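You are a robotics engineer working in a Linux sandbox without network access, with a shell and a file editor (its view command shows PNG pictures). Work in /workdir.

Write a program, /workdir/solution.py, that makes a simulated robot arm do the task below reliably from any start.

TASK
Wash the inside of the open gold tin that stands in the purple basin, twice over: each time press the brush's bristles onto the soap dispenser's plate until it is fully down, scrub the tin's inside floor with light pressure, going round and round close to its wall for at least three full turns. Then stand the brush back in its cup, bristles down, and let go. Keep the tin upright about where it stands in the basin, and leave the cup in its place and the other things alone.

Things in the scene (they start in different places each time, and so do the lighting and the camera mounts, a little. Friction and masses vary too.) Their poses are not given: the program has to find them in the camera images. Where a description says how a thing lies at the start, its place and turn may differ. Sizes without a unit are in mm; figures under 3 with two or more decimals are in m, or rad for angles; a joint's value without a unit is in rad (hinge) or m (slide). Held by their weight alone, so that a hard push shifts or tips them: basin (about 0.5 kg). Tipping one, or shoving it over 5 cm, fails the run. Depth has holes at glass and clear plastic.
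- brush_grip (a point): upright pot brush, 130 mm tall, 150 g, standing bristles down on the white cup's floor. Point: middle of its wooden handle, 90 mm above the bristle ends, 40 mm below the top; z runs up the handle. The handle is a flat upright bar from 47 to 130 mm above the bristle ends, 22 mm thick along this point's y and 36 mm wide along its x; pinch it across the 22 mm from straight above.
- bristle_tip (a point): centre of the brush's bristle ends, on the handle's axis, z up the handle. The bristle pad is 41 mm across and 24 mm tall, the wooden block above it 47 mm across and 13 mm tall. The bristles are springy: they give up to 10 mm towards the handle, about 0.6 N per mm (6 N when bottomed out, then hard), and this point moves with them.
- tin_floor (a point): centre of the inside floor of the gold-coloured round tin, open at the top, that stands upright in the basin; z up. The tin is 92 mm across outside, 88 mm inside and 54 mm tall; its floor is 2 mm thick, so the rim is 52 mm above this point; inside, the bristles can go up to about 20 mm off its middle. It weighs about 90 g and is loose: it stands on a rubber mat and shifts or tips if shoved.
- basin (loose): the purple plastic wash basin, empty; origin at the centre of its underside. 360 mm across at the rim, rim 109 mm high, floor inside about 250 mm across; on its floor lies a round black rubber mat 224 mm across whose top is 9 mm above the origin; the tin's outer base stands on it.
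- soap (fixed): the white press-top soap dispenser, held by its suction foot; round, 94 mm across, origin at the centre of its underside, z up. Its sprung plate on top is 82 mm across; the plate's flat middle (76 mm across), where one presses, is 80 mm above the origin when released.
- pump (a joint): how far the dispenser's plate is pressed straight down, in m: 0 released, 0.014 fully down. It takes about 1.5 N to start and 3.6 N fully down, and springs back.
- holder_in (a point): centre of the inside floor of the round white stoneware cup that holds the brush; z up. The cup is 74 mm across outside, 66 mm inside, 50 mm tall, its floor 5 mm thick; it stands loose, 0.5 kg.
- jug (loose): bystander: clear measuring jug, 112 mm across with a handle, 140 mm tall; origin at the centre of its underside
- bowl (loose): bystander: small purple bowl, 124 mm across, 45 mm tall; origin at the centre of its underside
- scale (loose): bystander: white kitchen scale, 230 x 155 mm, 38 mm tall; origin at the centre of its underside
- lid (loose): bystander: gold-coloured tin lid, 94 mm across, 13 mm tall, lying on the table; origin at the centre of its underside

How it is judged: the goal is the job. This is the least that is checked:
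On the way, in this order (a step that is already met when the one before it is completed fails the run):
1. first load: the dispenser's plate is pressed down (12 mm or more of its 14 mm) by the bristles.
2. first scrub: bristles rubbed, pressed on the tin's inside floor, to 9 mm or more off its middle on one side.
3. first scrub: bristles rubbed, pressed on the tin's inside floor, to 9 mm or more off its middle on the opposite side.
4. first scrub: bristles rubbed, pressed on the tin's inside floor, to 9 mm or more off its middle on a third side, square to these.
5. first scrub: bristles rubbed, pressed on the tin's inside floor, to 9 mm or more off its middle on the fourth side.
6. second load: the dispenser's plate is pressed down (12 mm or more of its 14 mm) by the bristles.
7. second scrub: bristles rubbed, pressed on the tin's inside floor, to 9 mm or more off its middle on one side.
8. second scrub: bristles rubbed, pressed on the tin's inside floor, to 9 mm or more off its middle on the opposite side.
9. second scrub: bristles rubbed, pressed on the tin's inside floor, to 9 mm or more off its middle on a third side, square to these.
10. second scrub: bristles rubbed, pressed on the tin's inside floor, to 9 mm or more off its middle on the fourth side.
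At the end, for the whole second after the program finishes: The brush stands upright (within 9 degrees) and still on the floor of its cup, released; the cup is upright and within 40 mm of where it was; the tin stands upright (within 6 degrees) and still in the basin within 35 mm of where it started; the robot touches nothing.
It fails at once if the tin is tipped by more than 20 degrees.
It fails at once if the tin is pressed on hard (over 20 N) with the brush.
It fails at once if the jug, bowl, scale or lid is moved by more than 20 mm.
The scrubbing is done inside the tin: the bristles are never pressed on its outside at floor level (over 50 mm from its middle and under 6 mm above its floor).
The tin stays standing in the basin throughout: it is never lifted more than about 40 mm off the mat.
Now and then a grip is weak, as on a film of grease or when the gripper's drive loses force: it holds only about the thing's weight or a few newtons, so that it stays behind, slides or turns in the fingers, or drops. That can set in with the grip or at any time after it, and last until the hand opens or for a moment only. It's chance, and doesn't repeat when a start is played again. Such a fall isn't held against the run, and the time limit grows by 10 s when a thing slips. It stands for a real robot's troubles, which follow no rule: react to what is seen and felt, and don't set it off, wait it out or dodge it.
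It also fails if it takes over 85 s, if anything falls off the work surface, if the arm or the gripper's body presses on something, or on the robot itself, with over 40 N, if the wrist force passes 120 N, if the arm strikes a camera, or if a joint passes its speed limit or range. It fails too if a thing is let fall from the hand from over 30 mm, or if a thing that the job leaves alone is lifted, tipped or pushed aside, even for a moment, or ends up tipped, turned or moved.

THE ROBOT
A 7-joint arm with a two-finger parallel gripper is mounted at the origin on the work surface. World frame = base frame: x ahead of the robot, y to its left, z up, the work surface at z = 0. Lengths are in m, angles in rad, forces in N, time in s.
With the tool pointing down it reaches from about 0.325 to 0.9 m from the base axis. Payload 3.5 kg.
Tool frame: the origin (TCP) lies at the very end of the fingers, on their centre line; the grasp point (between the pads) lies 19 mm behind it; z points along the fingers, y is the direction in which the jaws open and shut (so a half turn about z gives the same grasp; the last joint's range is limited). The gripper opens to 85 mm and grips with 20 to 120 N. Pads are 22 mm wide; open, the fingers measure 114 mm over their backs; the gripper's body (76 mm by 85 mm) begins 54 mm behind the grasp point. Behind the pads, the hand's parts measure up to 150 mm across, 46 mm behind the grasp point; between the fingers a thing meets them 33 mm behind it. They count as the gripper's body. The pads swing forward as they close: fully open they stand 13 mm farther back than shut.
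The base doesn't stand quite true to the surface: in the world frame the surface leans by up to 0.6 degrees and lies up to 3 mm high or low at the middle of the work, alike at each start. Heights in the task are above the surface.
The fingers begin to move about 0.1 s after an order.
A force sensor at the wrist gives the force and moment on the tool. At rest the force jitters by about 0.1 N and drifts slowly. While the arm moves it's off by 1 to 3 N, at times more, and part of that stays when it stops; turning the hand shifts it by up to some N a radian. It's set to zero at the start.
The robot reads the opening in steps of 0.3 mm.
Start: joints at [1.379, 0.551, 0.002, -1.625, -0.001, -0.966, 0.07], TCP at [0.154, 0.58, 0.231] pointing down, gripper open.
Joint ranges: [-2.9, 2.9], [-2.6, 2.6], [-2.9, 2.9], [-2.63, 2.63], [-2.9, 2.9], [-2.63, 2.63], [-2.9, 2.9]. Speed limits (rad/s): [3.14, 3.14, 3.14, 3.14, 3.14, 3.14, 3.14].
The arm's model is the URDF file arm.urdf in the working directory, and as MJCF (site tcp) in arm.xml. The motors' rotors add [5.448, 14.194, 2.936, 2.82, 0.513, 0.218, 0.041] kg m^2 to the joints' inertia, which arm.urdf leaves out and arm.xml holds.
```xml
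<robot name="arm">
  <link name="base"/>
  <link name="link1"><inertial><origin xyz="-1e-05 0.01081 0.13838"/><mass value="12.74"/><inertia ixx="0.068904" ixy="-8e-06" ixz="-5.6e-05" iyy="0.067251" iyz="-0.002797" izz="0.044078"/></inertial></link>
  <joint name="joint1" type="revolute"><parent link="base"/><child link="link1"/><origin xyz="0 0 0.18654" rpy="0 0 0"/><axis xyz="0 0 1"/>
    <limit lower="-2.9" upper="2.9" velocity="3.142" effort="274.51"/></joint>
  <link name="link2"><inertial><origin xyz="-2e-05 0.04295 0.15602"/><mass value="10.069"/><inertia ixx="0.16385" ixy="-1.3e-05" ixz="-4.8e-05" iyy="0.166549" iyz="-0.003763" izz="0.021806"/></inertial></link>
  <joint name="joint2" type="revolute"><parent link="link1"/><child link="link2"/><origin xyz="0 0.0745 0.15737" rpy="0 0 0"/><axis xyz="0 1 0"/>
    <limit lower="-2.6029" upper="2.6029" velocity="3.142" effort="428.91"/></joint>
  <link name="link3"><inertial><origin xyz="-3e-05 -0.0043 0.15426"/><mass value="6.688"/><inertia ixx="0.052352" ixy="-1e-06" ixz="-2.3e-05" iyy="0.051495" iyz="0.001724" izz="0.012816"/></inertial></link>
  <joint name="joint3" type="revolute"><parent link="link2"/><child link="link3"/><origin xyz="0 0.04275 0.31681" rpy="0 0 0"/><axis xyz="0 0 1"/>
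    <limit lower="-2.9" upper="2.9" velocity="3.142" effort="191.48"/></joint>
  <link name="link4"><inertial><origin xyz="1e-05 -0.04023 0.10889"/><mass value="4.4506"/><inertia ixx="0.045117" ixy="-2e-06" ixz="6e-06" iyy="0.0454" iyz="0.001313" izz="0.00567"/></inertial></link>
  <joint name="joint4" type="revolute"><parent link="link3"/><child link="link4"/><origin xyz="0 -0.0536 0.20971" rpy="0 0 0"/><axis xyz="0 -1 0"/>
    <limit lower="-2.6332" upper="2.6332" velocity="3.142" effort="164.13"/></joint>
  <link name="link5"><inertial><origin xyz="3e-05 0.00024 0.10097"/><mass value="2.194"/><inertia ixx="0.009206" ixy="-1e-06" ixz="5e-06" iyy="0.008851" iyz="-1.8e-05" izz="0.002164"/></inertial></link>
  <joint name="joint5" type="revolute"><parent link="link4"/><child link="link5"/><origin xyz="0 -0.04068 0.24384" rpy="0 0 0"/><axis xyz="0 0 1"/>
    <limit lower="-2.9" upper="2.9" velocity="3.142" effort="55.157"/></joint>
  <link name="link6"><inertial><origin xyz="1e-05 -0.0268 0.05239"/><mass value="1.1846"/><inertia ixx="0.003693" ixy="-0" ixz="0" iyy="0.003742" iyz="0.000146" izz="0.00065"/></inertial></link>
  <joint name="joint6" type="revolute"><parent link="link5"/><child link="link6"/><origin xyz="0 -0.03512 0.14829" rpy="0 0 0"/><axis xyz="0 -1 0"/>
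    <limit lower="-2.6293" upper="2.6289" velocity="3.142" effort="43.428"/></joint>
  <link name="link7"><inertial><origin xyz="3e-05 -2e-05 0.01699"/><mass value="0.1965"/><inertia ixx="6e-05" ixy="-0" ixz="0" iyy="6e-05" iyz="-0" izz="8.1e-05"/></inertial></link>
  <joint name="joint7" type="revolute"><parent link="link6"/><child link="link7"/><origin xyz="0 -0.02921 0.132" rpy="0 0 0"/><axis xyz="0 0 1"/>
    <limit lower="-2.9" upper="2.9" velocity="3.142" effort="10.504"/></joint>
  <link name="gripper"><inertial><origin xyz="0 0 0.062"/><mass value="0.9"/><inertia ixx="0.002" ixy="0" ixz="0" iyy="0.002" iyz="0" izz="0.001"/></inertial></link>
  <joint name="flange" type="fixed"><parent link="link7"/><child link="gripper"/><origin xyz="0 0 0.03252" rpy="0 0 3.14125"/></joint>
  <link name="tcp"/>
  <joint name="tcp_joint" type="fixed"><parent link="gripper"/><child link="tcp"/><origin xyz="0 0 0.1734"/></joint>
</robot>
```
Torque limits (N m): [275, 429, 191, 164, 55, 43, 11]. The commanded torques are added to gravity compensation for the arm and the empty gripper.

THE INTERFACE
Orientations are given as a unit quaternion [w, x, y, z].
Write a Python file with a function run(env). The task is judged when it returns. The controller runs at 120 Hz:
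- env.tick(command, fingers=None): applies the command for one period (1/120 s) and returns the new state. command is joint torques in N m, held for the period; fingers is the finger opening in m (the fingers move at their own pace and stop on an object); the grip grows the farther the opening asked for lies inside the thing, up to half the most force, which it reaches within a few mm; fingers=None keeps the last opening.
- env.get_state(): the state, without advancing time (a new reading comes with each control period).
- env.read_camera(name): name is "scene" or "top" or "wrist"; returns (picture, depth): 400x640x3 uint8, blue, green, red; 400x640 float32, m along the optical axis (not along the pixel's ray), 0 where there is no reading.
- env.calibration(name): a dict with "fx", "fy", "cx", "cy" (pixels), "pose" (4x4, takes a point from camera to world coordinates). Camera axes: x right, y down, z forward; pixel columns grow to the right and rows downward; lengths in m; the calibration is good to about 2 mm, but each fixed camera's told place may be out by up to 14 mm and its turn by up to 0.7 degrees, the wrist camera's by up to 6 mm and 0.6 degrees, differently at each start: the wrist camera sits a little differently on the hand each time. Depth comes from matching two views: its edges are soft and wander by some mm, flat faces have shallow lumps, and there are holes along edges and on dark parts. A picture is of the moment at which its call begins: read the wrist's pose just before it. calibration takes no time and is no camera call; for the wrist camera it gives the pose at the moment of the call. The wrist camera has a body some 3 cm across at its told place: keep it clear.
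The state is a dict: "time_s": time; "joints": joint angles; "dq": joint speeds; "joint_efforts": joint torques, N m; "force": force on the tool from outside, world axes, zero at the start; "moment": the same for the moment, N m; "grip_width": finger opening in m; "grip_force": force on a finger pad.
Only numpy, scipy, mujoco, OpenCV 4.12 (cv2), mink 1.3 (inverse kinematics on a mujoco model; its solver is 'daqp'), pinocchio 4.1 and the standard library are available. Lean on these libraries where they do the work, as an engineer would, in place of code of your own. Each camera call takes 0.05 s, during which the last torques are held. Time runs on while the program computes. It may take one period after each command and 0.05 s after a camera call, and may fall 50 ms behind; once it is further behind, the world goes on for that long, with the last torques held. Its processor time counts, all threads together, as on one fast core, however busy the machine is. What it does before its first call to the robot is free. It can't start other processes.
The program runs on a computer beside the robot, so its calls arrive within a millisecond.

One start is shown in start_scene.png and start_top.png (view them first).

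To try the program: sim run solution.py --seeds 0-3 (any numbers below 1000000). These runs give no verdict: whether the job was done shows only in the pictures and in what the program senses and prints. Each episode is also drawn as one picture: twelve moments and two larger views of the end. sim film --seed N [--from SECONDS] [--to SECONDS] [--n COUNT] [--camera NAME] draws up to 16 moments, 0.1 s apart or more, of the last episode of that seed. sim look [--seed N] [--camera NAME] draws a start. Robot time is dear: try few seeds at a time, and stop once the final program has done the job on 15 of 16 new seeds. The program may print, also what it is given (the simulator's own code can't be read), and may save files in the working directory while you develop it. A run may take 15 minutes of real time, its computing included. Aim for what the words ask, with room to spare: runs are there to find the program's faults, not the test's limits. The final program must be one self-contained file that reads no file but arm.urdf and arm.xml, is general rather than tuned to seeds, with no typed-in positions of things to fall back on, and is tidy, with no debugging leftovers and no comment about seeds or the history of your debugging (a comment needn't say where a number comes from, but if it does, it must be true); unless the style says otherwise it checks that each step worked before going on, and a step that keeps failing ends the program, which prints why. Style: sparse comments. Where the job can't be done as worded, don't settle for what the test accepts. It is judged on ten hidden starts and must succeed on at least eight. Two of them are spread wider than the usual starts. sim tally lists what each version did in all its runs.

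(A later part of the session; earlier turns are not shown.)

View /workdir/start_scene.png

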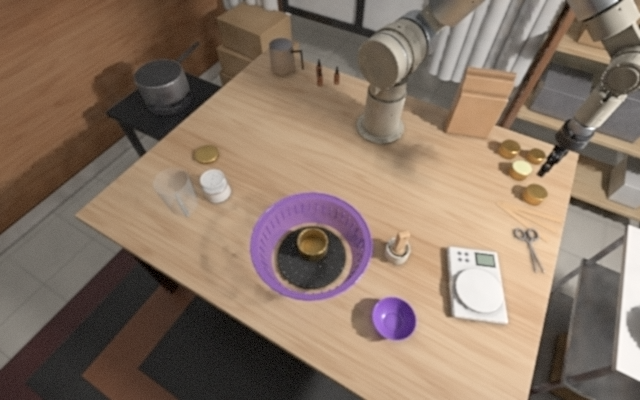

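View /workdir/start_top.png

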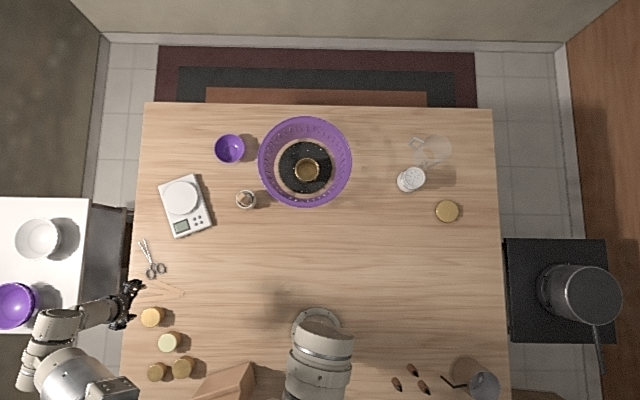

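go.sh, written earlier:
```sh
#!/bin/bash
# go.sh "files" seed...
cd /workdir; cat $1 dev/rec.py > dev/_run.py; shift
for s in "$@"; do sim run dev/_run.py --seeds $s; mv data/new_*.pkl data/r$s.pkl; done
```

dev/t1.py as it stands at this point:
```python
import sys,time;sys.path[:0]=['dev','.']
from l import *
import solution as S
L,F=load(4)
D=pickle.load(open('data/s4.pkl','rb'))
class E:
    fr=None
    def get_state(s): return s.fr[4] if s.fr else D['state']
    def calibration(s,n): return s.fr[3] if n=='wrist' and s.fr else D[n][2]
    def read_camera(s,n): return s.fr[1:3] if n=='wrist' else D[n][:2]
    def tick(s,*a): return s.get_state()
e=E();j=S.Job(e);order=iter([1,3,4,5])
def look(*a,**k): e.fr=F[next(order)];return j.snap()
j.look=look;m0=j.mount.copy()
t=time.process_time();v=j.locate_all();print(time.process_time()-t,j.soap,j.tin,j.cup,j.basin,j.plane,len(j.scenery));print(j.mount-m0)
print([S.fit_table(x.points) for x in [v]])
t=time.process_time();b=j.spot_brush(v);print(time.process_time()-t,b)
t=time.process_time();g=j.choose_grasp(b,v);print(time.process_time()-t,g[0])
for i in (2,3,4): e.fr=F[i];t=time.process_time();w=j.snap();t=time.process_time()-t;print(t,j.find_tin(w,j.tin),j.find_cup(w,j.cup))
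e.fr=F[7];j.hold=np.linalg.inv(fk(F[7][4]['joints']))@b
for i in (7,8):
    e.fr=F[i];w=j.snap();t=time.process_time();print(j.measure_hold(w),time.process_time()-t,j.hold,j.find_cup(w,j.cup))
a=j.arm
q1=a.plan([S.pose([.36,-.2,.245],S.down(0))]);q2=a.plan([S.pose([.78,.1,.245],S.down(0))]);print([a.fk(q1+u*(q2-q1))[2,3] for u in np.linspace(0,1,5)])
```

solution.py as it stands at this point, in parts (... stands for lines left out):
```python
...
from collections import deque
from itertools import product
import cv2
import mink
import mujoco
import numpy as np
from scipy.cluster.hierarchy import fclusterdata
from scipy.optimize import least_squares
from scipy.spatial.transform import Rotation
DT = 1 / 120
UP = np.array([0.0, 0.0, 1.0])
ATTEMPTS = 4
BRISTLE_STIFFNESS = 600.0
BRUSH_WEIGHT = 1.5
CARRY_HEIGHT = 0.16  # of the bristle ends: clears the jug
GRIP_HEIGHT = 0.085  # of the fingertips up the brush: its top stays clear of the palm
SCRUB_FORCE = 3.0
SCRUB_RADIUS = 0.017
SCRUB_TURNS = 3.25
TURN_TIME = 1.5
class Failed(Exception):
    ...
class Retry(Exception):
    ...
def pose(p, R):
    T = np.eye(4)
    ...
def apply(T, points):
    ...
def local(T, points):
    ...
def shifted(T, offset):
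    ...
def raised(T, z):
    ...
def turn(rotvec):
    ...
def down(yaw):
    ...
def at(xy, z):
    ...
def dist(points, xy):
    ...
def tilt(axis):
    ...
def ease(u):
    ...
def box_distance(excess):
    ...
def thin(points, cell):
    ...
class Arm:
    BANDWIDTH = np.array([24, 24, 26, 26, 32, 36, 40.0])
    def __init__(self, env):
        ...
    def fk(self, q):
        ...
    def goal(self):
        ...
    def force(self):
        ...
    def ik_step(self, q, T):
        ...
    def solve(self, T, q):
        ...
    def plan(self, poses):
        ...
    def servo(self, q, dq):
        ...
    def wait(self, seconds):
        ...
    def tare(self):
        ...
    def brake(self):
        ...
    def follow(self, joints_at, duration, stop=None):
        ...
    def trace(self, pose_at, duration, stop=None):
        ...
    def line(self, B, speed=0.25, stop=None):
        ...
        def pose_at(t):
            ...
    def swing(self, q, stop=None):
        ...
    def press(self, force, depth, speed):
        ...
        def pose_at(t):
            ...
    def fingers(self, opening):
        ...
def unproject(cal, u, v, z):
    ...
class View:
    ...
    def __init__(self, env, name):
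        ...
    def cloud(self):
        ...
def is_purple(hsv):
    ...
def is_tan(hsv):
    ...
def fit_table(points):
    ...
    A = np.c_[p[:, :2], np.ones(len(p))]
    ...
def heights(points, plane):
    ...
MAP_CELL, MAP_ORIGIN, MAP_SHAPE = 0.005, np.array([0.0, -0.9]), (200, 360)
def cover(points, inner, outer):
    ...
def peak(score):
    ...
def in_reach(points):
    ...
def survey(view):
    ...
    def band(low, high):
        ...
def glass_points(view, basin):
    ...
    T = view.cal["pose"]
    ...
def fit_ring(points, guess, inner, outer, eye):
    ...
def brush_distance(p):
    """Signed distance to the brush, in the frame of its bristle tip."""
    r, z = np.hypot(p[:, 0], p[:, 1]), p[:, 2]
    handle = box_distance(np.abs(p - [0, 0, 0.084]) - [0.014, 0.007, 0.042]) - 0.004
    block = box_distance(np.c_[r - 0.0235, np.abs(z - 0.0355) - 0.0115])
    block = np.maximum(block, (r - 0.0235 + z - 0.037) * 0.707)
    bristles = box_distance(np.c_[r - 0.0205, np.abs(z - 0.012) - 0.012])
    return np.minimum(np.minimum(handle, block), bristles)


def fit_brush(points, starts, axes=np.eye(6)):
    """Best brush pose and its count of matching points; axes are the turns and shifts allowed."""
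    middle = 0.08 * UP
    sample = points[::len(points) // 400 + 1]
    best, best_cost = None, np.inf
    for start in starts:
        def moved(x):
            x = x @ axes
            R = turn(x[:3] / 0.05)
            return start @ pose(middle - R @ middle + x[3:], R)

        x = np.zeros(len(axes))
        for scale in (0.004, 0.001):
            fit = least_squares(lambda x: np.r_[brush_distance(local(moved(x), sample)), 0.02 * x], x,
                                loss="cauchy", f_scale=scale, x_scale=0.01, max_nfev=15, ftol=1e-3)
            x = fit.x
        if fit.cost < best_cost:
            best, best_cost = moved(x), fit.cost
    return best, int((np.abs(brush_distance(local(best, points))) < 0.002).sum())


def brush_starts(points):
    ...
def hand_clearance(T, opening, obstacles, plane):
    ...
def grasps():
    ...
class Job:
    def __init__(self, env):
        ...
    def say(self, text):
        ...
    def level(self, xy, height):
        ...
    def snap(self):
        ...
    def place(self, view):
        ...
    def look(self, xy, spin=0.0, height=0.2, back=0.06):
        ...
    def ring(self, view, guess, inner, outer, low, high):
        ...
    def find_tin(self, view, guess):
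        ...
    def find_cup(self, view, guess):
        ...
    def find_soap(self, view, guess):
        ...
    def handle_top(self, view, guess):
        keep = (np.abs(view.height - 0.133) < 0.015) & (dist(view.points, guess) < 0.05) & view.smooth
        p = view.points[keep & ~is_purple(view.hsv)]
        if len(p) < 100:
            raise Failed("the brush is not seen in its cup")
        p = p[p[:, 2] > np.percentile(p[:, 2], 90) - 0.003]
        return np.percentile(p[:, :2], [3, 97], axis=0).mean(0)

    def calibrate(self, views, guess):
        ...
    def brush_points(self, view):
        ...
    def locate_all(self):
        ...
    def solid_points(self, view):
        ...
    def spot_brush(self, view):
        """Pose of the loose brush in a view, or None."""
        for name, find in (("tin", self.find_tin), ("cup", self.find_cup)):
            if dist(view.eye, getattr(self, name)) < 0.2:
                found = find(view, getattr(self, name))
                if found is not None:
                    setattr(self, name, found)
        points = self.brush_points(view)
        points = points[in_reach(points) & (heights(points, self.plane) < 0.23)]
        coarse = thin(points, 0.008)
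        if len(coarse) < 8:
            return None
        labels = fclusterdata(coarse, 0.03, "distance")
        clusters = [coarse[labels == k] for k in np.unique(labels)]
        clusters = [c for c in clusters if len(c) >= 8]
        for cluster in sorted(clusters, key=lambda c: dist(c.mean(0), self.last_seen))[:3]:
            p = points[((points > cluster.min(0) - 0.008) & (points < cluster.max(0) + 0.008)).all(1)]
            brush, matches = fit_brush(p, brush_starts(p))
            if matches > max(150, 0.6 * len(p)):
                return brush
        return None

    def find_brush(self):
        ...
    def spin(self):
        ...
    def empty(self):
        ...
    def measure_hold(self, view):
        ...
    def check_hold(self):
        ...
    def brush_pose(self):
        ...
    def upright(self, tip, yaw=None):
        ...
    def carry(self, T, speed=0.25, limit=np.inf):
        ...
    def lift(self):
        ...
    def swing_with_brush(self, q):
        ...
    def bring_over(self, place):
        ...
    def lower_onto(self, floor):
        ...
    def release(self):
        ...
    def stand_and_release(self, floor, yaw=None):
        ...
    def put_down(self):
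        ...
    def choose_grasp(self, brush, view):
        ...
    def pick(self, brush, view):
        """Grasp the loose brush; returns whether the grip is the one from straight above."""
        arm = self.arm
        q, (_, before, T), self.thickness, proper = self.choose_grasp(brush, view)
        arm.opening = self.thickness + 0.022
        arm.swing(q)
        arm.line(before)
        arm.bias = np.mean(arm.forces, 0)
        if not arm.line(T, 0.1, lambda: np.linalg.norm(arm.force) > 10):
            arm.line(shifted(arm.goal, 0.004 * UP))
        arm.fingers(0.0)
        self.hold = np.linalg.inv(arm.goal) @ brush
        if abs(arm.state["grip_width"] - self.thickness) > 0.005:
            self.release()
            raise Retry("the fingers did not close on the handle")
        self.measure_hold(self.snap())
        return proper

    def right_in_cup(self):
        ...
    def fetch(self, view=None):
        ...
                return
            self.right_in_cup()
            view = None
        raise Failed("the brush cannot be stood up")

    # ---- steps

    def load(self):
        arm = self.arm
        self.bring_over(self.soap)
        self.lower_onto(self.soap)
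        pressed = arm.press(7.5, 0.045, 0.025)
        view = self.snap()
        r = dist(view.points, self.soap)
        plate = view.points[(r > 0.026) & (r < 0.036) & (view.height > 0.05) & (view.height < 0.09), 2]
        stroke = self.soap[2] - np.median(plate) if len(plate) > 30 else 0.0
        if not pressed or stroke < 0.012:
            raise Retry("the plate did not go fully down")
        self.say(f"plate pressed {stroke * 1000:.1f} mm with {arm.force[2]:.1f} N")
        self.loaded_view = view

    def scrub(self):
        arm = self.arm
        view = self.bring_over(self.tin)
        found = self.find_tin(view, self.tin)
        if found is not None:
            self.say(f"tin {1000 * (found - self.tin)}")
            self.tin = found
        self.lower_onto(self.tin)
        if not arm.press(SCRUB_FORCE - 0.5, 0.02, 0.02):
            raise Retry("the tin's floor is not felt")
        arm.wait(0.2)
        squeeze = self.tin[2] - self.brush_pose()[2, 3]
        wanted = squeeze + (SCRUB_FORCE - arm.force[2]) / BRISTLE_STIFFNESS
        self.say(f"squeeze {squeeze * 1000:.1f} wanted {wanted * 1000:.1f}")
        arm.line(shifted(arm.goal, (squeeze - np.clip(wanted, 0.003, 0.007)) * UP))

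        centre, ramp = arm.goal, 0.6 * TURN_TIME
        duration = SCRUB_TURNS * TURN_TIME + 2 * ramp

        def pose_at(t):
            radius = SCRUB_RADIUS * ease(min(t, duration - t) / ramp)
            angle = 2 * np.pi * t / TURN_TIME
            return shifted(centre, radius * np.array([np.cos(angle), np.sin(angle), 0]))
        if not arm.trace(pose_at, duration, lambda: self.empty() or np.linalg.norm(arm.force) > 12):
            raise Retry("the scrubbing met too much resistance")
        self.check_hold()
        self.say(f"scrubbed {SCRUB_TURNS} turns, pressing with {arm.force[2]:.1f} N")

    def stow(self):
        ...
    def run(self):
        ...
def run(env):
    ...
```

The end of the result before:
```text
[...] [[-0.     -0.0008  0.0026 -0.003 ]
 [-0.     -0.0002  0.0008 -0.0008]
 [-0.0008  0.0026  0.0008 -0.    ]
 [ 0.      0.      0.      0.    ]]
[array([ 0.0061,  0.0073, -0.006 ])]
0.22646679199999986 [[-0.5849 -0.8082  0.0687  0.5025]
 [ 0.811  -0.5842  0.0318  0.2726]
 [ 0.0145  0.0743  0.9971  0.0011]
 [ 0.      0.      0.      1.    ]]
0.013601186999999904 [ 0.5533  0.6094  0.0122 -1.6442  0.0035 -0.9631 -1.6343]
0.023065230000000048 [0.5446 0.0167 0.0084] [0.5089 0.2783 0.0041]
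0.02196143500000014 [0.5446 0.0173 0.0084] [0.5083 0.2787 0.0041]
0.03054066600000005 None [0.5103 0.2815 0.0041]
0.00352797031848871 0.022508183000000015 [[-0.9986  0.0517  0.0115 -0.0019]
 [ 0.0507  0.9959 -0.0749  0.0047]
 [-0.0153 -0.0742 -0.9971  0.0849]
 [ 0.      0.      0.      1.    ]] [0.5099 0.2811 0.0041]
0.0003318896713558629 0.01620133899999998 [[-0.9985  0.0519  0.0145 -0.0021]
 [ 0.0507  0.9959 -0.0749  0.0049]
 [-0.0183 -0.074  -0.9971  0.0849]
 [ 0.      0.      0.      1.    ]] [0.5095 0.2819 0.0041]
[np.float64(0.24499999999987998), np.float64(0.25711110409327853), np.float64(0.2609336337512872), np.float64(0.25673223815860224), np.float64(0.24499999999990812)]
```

```bash
cd /workdir; cat >> dev/t1.py <<'E'
def sc(P,C,ax,lim,S=4000):
    im=np.full((int((lim[3]-lim[2])*S),int((lim[1]-lim[0])*S),3),255,np.uint8)
    g=np.mgrid[:im.shape[0],:im.shape[1]].reshape(2,-1).T/S;Q=np.zeros((len(g),3));Q[:,ax[0]]=g[:,1]+lim[0];Q[:,ax[1]]=g[:,0]+lim[2]
    if ax[1]!=2:Q[:,2]=.1
    import solution
    im[(solution.brush_distance(Q)<0).reshape(im.shape[:2])]=(255,220,200)
    for p,c in zip(P,C): cv2.circle(im,(int((p[ax[0]]-lim[0])*S),int((p[ax[1]]-lim[2])*S)),1,tuple(map(int,c)),-1)
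    return im[::-1]
out=[]
for i in (4,5,6,8):
    e.fr=F[i];w=j.snap();p=j.brush_points(w);p=p[S.dist(p,j.cup)<.05];print(i,j.find_cup(w,j.cup),j.handle_top(w,j.cup) if i<6 else 0)
    ax=np.eye(6)[2:] if i<8 else np.eye(6)
    B,n=S.fit_brush(p,[S.pose([.5087,.277,.002+(i==8)*.165],S.turn(2.16*S.UP))],ax);print(B[:3,3],B[:3,2],n,len(p),S.fit_brush(p,[B])[1],S.fit_brush(p,[B])[0][:3,2])
    q=S.local(B,p);r=S.brush_distance(q);C=[(0,0,255) if x>.001 else (255,0,0) if x<-.001 else (0,0,0) for x in r]
    out.append(np.vstack([np.hstack([sc(q,C,(0,2),(-.03,.03,0,.14)),sc(q,C,(1,2),(-.03,.03,0,.14))]),sc(q,C,(0,1),(-.06,.06,-.04,.04))]))
cv2.imwrite('m.png',np.hstack(out))
E
OMP_NUM_THREADS=1 python3 dev/t1.py | tail -8
```

View /workdir/m.png

```text
4 [0.5103 0.2815 0.0041] [0.5088 0.2768]
[0.5084 0.2802 0.0008] [0. 0. 1.] 678 731 673 [-0.0334 -0.0283  0.999 ]
5 [0.5101 0.2806 0.0041] [0.5088 0.2768]
[0.5113 0.2755 0.0006] [0. 0. 1.] 749 788 749 [-0.0324 -0.0038  0.9995]
6 [0.5102 0.2811 0.0041] 0
[ 0.5084  0.2778 -0.0001] [0. 0. 1.] 1898 1998 1931 [ 0.0036 -0.0138  0.9999]
8 [0.5095 0.2819 0.0041] 0
[0.5079 0.2793 0.1644] [-0.0091 -0.0248  0.9997] 1828 1896 1828 [-0.009  -0.0248  0.9997]
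```

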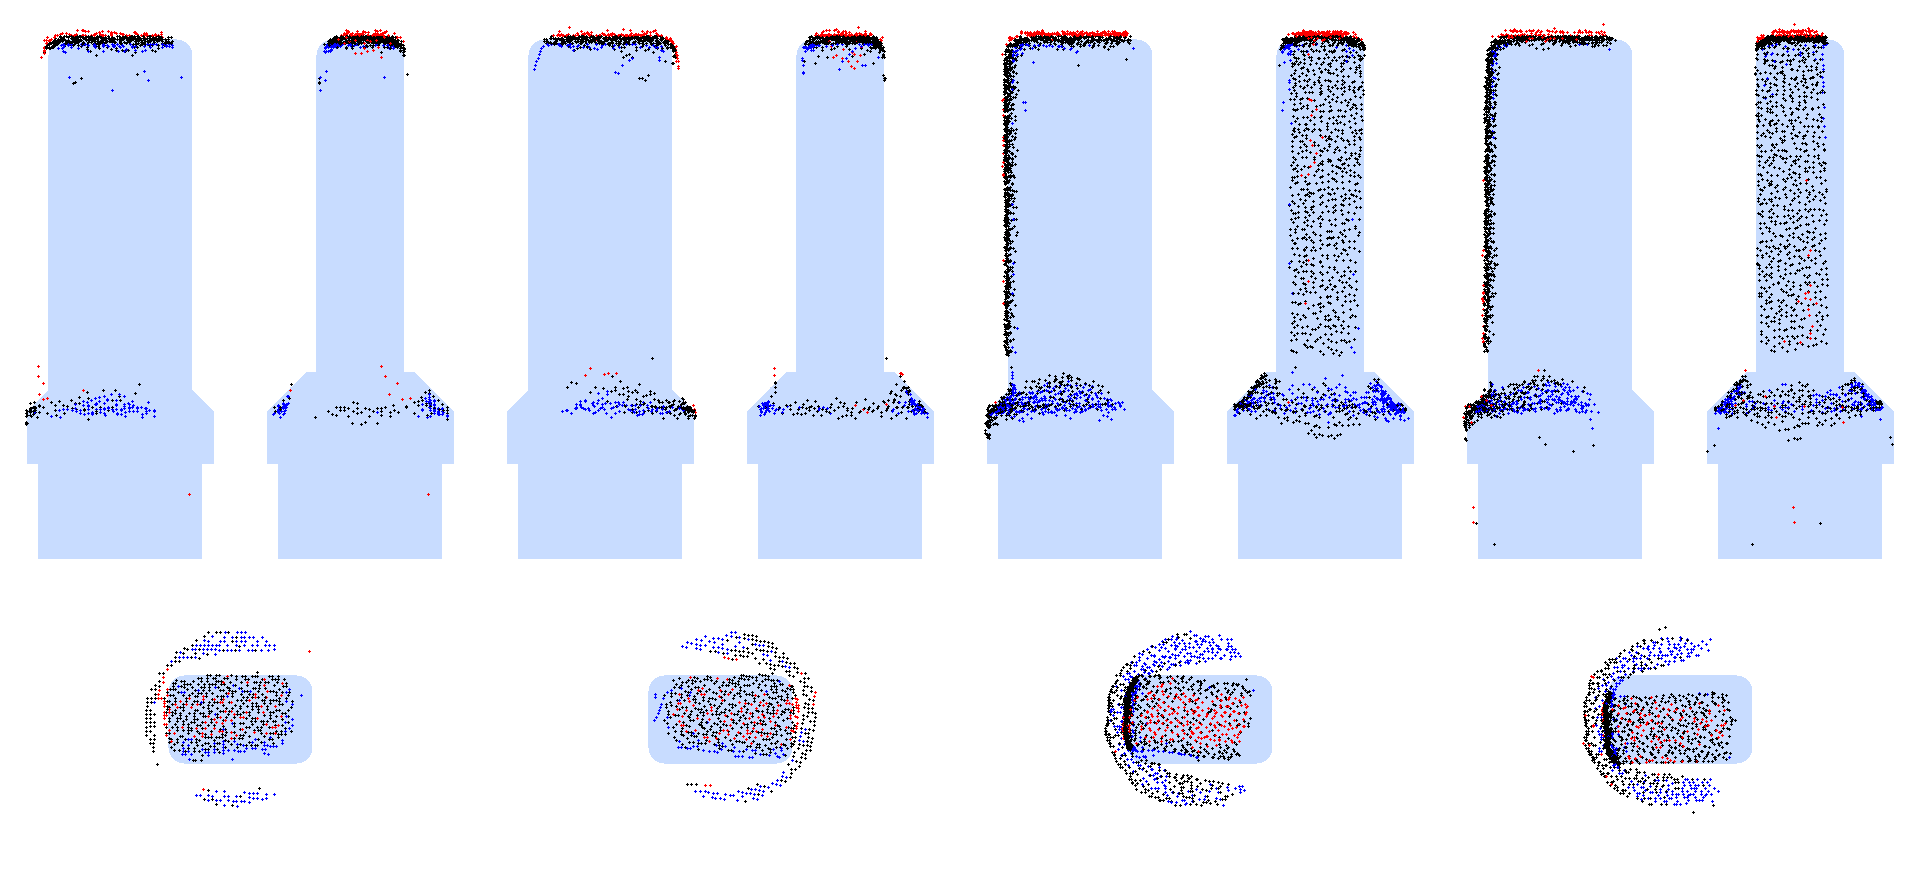

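```bash
cd /workdir; cat > dev/t2.py <<'E'
exec(open('dev/t1.py').read().split("print([S.fit_table")[0])
B=S.pose([.5088,.2768,.0006],S.turn(2.163*S.UP+0*S.UP))
B[:3,:3]=S.turn(np.cross(S.UP,[-.0061,-.0072,1]))@B[:3,:3]; B[:3,3]+=[.0061*.13,.0072*.13,0]
for i in (4,5,6,7,8):
    e.fr=F[i];w=j.snap();p=j.brush_points(w);p=p[S.dist(p,j.cup)<.05]
    if i==8: p=S.apply(fk(F[7][4]['joints']),S.local(w.tool,p))
    q=S.local(B,p)*1e3;r=np.hypot(q[:,0],q[:,1])
    print(i,'face',[(z,round(np.median(abs(q[k,0])),1)) for z in range(30,130,8) if (k:=(abs(q[:,2]-z)<3)&(abs(q[:,1])<4)&(abs(q[:,0])>12)).sum()>3])
    print('  y prof',[(y,round(np.median(abs(q[k,0])),1)) for y in range(-10,11,2) if (k:=(abs(q[:,2]-80)<25)&(abs(q[:,1]-y)<1)&(abs(q[:,0])>10)).sum()>3])
    print('  cone',[(x,round(np.median(q[k,2]),1)) for x in range(13,25,1) if (k:=(abs(r-x)<.5)&(q[:,2]<50)&(abs(q[:,1])>12)).sum()>3])
    print('  top',[(x,round(np.median(q[k,2]),1)) for x in range(-18,19,3) if (k:=(abs(q[:,0]-x)<1)&(q[:,2]>120)&(abs(q[:,1])<5)).sum()>3])
E
python3 dev/t2.py | sed 's/np.float64//g' | tail -20
```

```text
4 face [(38, (19.5)), (126, (15.2))]
  y prof []
  cone [(17, (40.9)), (18, (39.7)), (19, (38.6)), (20, (38.1)), (21, (37.7)), (22, (36.7))]
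  top [(-15, (128.8)), (-12, (130.2)), (-9, (130.6)), (-6, (130.8)), (-3, (130.9)), (0, (130.6)), (3, (130.6)), (6, (130.7)), (9, (130.6)), (12, (130.7)), (15, (129.6))]
5 face [(38, (19.4)), (126, (16.4))]
  y prof []
  cone [(15, (46.7)), (16, (43.0)), (17, (41.8)), (18, (39.9)), (19, (38.5)), (20, (38.0)), (21, (37.3)), (22, (37.3))]
  top [(-18, (126.1)), (-15, (129.5)), (-12, (130.5)), (-9, (130.8)), (-6, (130.5)), (-3, (130.6)), (0, (130.7)), (3, (130.6)), (6, (130.7)), (9, (130.6)), (12, (130.8)), (15, (129.3))]
6 face [(30, (22.2)), (38, (19.2)), (54, (17.7)), (62, (17.6)), (70, (17.4)), (78, (17.5)), (86, (17.4)), (94, (17.5)), (102, (17.8)), (110, (17.7)), (118, (17.6)), (126, (16.7))]
  y prof [(-8, (16.2)), (-6, (16.9)), (-4, (17.4)), (-2, (17.5)), (0, (17.5)), (2, (17.6)), (4, (17.5)), (6, (17.1)), (8, (16.4))]
  cone [(14, (44.6)), (15, (43.1)), (16, (41.8)), (17, (40.9)), (18, (39.5)), (19, (38.2)), (20, (37.7)), (21, (37.2)), (22, (36.5)), (23, (35.3))]
  top [(-18, (123.6)), (-15, (128.7)), (-12, (130.1)), (-9, (130.7)), (-6, (130.6)), (-3, (130.7)), (0, (130.7)), (3, (130.6)), (6, (130.6)), (9, (130.5)), (12, (130.8))]
7 face [(30, (22.1)), (38, (19.0)), (54, (17.4)), (62, (17.3)), (70, (17.3)), (78, (17.5)), (86, (17.5)), (94, (17.5)), (102, (17.4)), (110, (17.5)), (118, (17.5)), (126, (16.5))]
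  y prof [(-8, (16.0)), (-6, (16.8)), (-4, (17.4)), (-2, (17.4)), (0, (17.3)), (2, (17.4)), (4, (17.5)), (6, (17.3)), (8, (16.6)), (10, (15.9))]
  cone [(13, (45.0)), (14, (43.9)), (15, (42.6)), (16, (41.4)), (17, (40.8)), (18, (39.1)), (19, (38.0)), (20, (37.6)), (21, (36.6)), (22, (36.7)), (23, (36.1))]
  top [(-18, (123.4)), (-15, (128.1)), (-12, (130.0)), (-9, (130.2)), (-6, (130.5)), (-3, (130.1)), (0, (129.8)), (3, (130.0)), (6, (130.3)), (9, (130.1)), (12, (130.3))]
8 face [(30, (21.9)), (38, (18.8)), (54, (17.4)), (62, (17.2)), (70, (17.2)), (78, (17.3)), (86, (17.3)), (94, (17.6)), (102, (17.5)), (110, (17.7)), (118, (17.5)), (126, (16.5))]
  y prof [(-8, (16.0)), (-6, (16.7)), (-4, (17.4)), (-2, (17.3)), (0, (17.2)), (2, (17.4)), (4, (17.4)), (6, (17.3)), (8, (16.5)), (10, (15.7))]
  cone [(13, (44.6)), (14, (43.3)), (15, (42.7)), (16, (41.6)), (17, (40.6)), (18, (39.3)), (19, (38.0)), (20, (37.3)), (21, (37.1)), (22, (36.9)), (23, (35.5)), (24, (31.4))]
  top [(-18, (123.6)), (-15, (128.5)), (-12, (129.8)), (-9, (129.9)), (-6, (130.0)), (-3, (129.8)), (0, (130.0)), (3, (129.8)), (6, (129.7)), (9, (129.9)), (12, (130.0))]
```

```bash
cd /workdir; python3 - <<'E'
s=open('solution.py').read()
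a=s.index("    handle = box_distance(np.abs(p - [0, 0, 0.084])");b=s.index("def fit_brush")
s=s[:a]+'''    handle = box_distance(np.abs(p - [0, 0, 0.08]) - [0.0106, 0.004, 0.043]) - 0.007
    neck = np.maximum(np.abs(z - 0.041) - 0.006, (r + z - 0.0576) * 0.707)
    block = box_distance(np.c_[r - 0.0228, np.abs(z - 0.0305) - 0.0065])
    bristles = box_distance(np.c_[r - 0.0205, np.abs(z - 0.012) - 0.012])
    return np.minimum(np.minimum(handle, neck), np.minimum(block, bristles))


def standing_pose(points):
    """Pose of an upright brush, from the top face of its handle."""
    top = np.percentile(points[:, 2], 97)
    face = points[points[:, 2] > top - 0.0035]
    long = np.linalg.eigh(np.cov(face[:, :2].T))[1][:, 1]
    R = turn(np.arctan2(long[1], long[0]) * UP)
    middle = R @ np.percentile(face @ R, [3, 97], axis=0).mean(0)
    return pose(at(middle, np.median(face[:, 2]) - 0.13), R)


'''+s[b:]
s=s.replace('''        p = p[p[:, 2] > np.percentile(p[:, 2], 90) - 0.003]
        return np.percentile(p[:, :2], [3, 97], axis=0).mean(0)
''','''        return standing_pose(p)[:2, 3]
''')
s=s.replace('''            if matches > max(150, 0.6 * len(p)):
                return brush
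''','''            if matches > max(150, 0.6 * len(p)):
                return standing_pose(p) if tilt(brush[:3, 2]) < 0.12 else brush
''')
s=s.replace('''        self.hold = np.linalg.inv(arm.goal) @ brush
''','''        self.hold = np.linalg.inv(T) @ brush
''')
open('solution.py','w').write(s)
E
dev/go.sh solution.py 4; python3 dev/l.py 4
```

View /workdir/m.png

```text
seed 4: stopped at 49.31 s: the program stopped with an error, or used up its computing time (49.31 s, 0.18 s of it while the program computed)
  peaks (forces smoothed over 0.04 s; joint_speed as a share of its limit): {'wrist_N': 17.42, 'joint_speed': 0.77}
  printed:
    Traceback (most recent call last):
      File "/workdir/dev/_run.py", line 923, in run
        for _ in range(2): r.arm.step()
                           ^^^^^^^^^^
    AttributeError: 'Arm' object has no attribute 'step'
      9.7 s  brush in hand
     14.9 s  plate pressed 14.3 mm with 15.8 N
     17.1 s  tin [ 1.14575126 -1.15773917 -0.00131658]
     19.7 s  squeeze 5.1 wanted 5.1
     26.5 s  scrubbed 3.25 turns, pressing with 2.8 N
     31.3 s  plate pressed 14.4 mm with 15.9 N
     33.5 s  tin [ 7.14674079e-02 -5.17961709e-02  6.58951679e-05]
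     35.8 s  squeeze 4.8 wanted 5.0
     42.9 s  scrubbed 3.25 turns, pressing with 3.1 N
     45.0 s  cup [ 0.84297582 -0.36843364  0.00253526]
     49.2 s  brush stands in its cup [-0.94601756 -0.18885433 -3.33270556] 0.0
     49.2 s  done
seed 4 drawn, picture: /workdir/pics/film_15_4.png
1 run
mv: cannot stat 'data/new_*.pkl': No such file or directory
```

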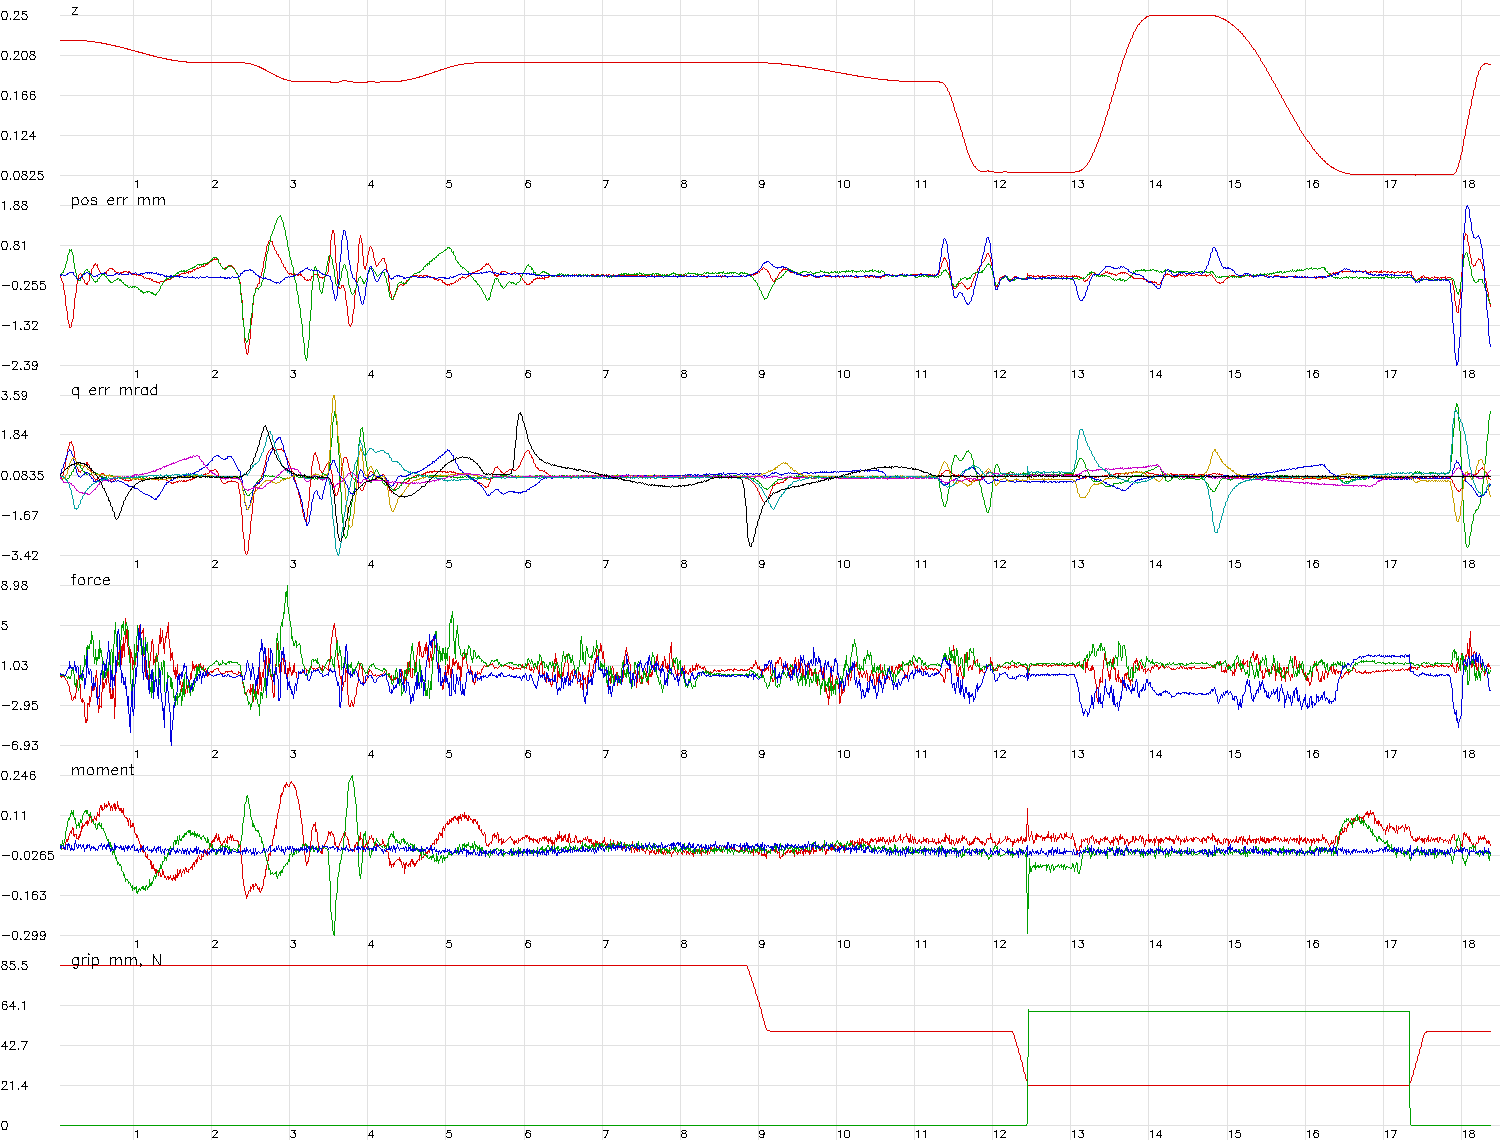

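View /workdir/pics/film_15_4.png

```bash
cd /workdir; cp data/r4.pkl data/explore4.pkl; sed -i 's/    for _ in range(2): r.arm.step()//' dev/rec.py; wc -l solution.py; python3 - <<'E'
s=open('solution.py').read()
a=s.index("    def load(self):");b=s.index("    def scrub(self):")
s=s[:a]+'''    def load(self):
        arm = self.arm
        self.bring_over(self.soap)
        self.lower_onto(self.soap)
        for force, depth, speed in ((4.6, 0.04, 0.025), (7.0, 0.012, 0.008)):
            pressed = arm.press(force, depth, speed)
            view = self.check_hold()
            r = dist(view.points, self.soap)
            plate = view.points[(r > 0.026) & (r < 0.036) & (view.height > 0.05) & (view.height < 0.09), 2]
            stroke = self.soap[2] - np.median(plate) if len(plate) > 30 else 0.0
            if pressed and stroke > (0.0135 if arm.force[2] < 6 else 0.012) and arm.force[2] > 4:
                self.say(f"plate pressed {stroke * 1000:.1f} mm with {arm.force[2]:.1f} N")
                return
        raise Retry("the plate did not go fully down")

'''+s[b:]
open('solution.py','w').write(s)
E
dev/go.sh solution.py 9 8 7; python3 dev/l.py 9
```

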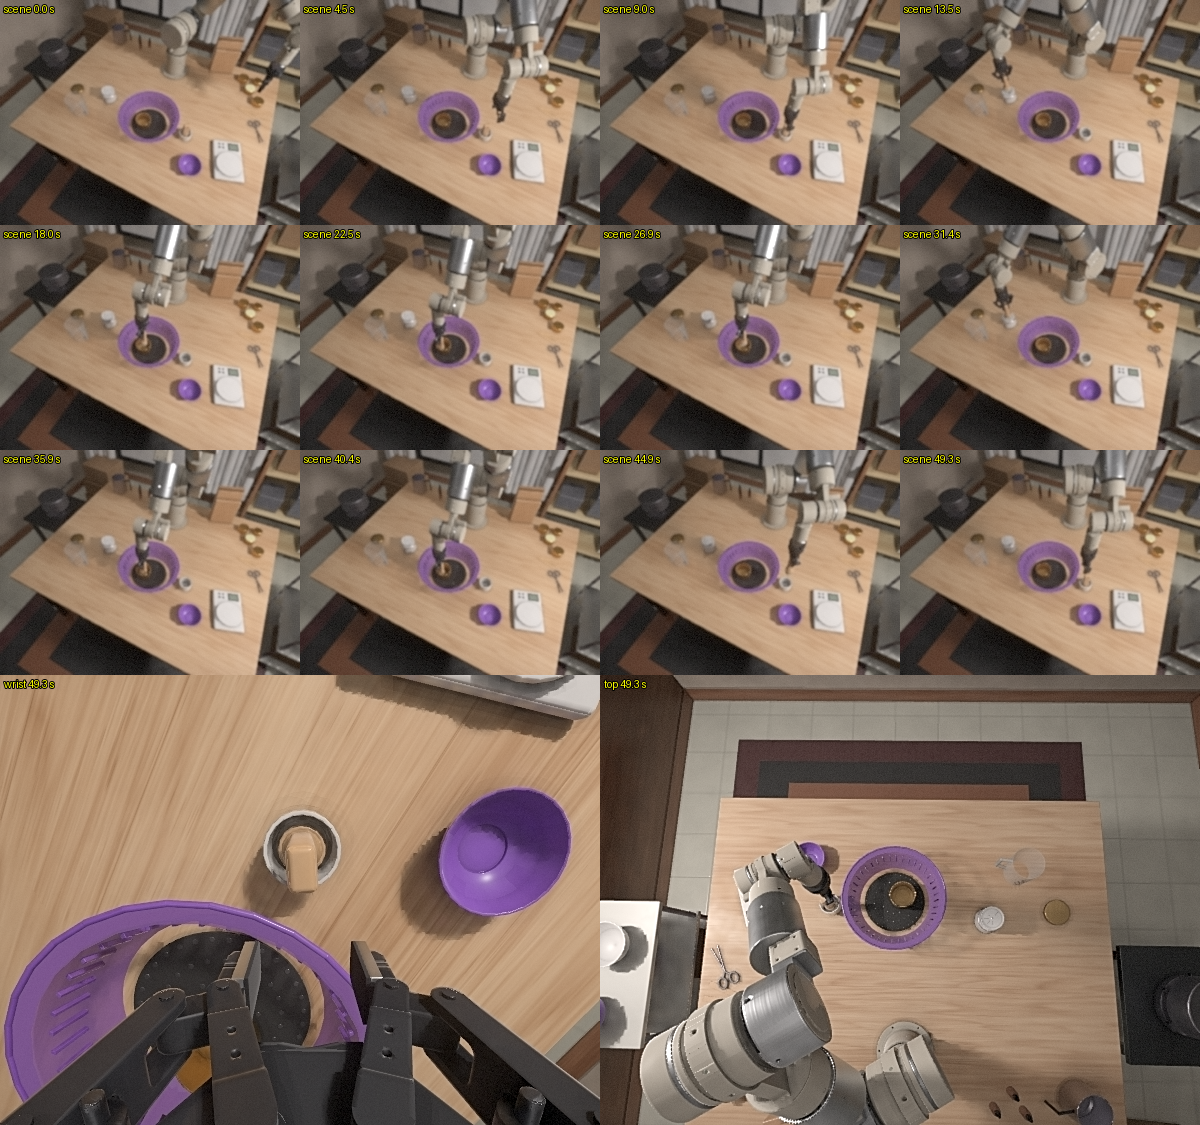

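```text
904 solution.py
seed 9: ran (51.87 s, 0.37 s of it while the program computed)
  peaks (forces smoothed over 0.04 s; joint_speed as a share of its limit): {'wrist_N': 3.78, 'joint_speed': 0.77}
  printed:
      9.7 s  brush in hand
     15.0 s  plate pressed 14.0 mm with 5.0 N
     17.4 s  tin [-0.31006534 -0.57330071 -0.00608118]
     20.0 s  squeeze 4.8 wanted 5.3
     27.0 s  scrubbed 3.25 turns, pressing with 3.2 N
     31.9 s  plate pressed 14.0 mm with 5.4 N
     34.4 s  tin [-0.0034716  -0.03600349 -0.00028282]
     36.7 s  squeeze 4.2 wanted 5.0
     43.7 s  scrubbed 3.25 turns, pressing with 3.1 N
     46.1 s  cup [0.06229126 0.18209188 0.0017074 ]
     50.2 s  brush stands in its cup [ 0.68910428 -0.8067581  -2.64128781] 1.4901161193847656e-08
     50.2 s  done
seed 9 drawn, picture: /workdir/pics/film_16_9.png
1 run
seed 8: ran (51.91 s, 0.49 s of it while the program computed)
  peaks (forces smoothed over 0.04 s; joint_speed as a share of its limit): {'wrist_N': 3.6, 'joint_speed': 0.77}
  printed:
     10.0 s  brush in hand
     15.4 s  plate pressed 14.0 mm with 5.1 N
     17.5 s  tin [-0.35481573  0.43436219  0.00096517]
     20.1 s  squeeze 4.6 wanted 5.1
     27.1 s  scrubbed 3.25 turns, pressing with 3.1 N
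     31.7 s  plate pressed 14.0 mm with 5.0 N
     33.9 s  tin [0.11669099 0.1141866  0.00154877]
     36.4 s  squeeze 4.8 wanted 5.5
     43.5 s  scrubbed 3.25 turns, pressing with 3.2 N
     46.1 s  cup [-0.13437932  0.66576736  0.00400487]
     50.2 s  brush stands in its cup [ 0.12352822 -1.29959346 -2.79922164] 0.0
     50.2 s  done
seed 8 drawn, picture: /workdir/pics/film_17_8.png
1 run
seed 7: ran (56.9 s, 0.54 s of it while the program computed)
  peaks (forces smoothed over 0.04 s; joint_speed as a share of its limit): {'wrist_N': 4.0, 'joint_speed': 0.77}
  printed:
      9.9 s  brush in hand
     15.3 s  plate pressed 14.2 mm with 5.6 N
     17.4 s  tin [-0.10617001 -0.48564124 -0.00419246]
     20.0 s  squeeze 3.9 wanted 4.4
     27.0 s  scrubbed 3.25 turns, pressing with 3.1 N
     31.9 s  plate pressed 14.2 mm with 4.8 N
     34.0 s  tin [ 4.97937300e-03 -1.18474034e-02 -5.60143959e-05]
     36.5 s  squeeze 3.3 wanted 4.7
     43.6 s  scrubbed 3.25 turns, pressing with 3.0 N
     46.2 s  cup [-0.41110966 -0.08745115 -0.00315069]
     50.2 s  stow: the brush does not stand in its cup
     52.6 s  brush in hand
     52.8 s  cup [ 0.20187985 -0.47004468 -0.00219594]
     55.2 s  brush stands in its cup [-0.34488854 -0.91257619 -2.85231933] 0.0
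     55.2 s  done
seed 7 drawn, picture: /workdir/pics/film_18_7.png
1 run
```

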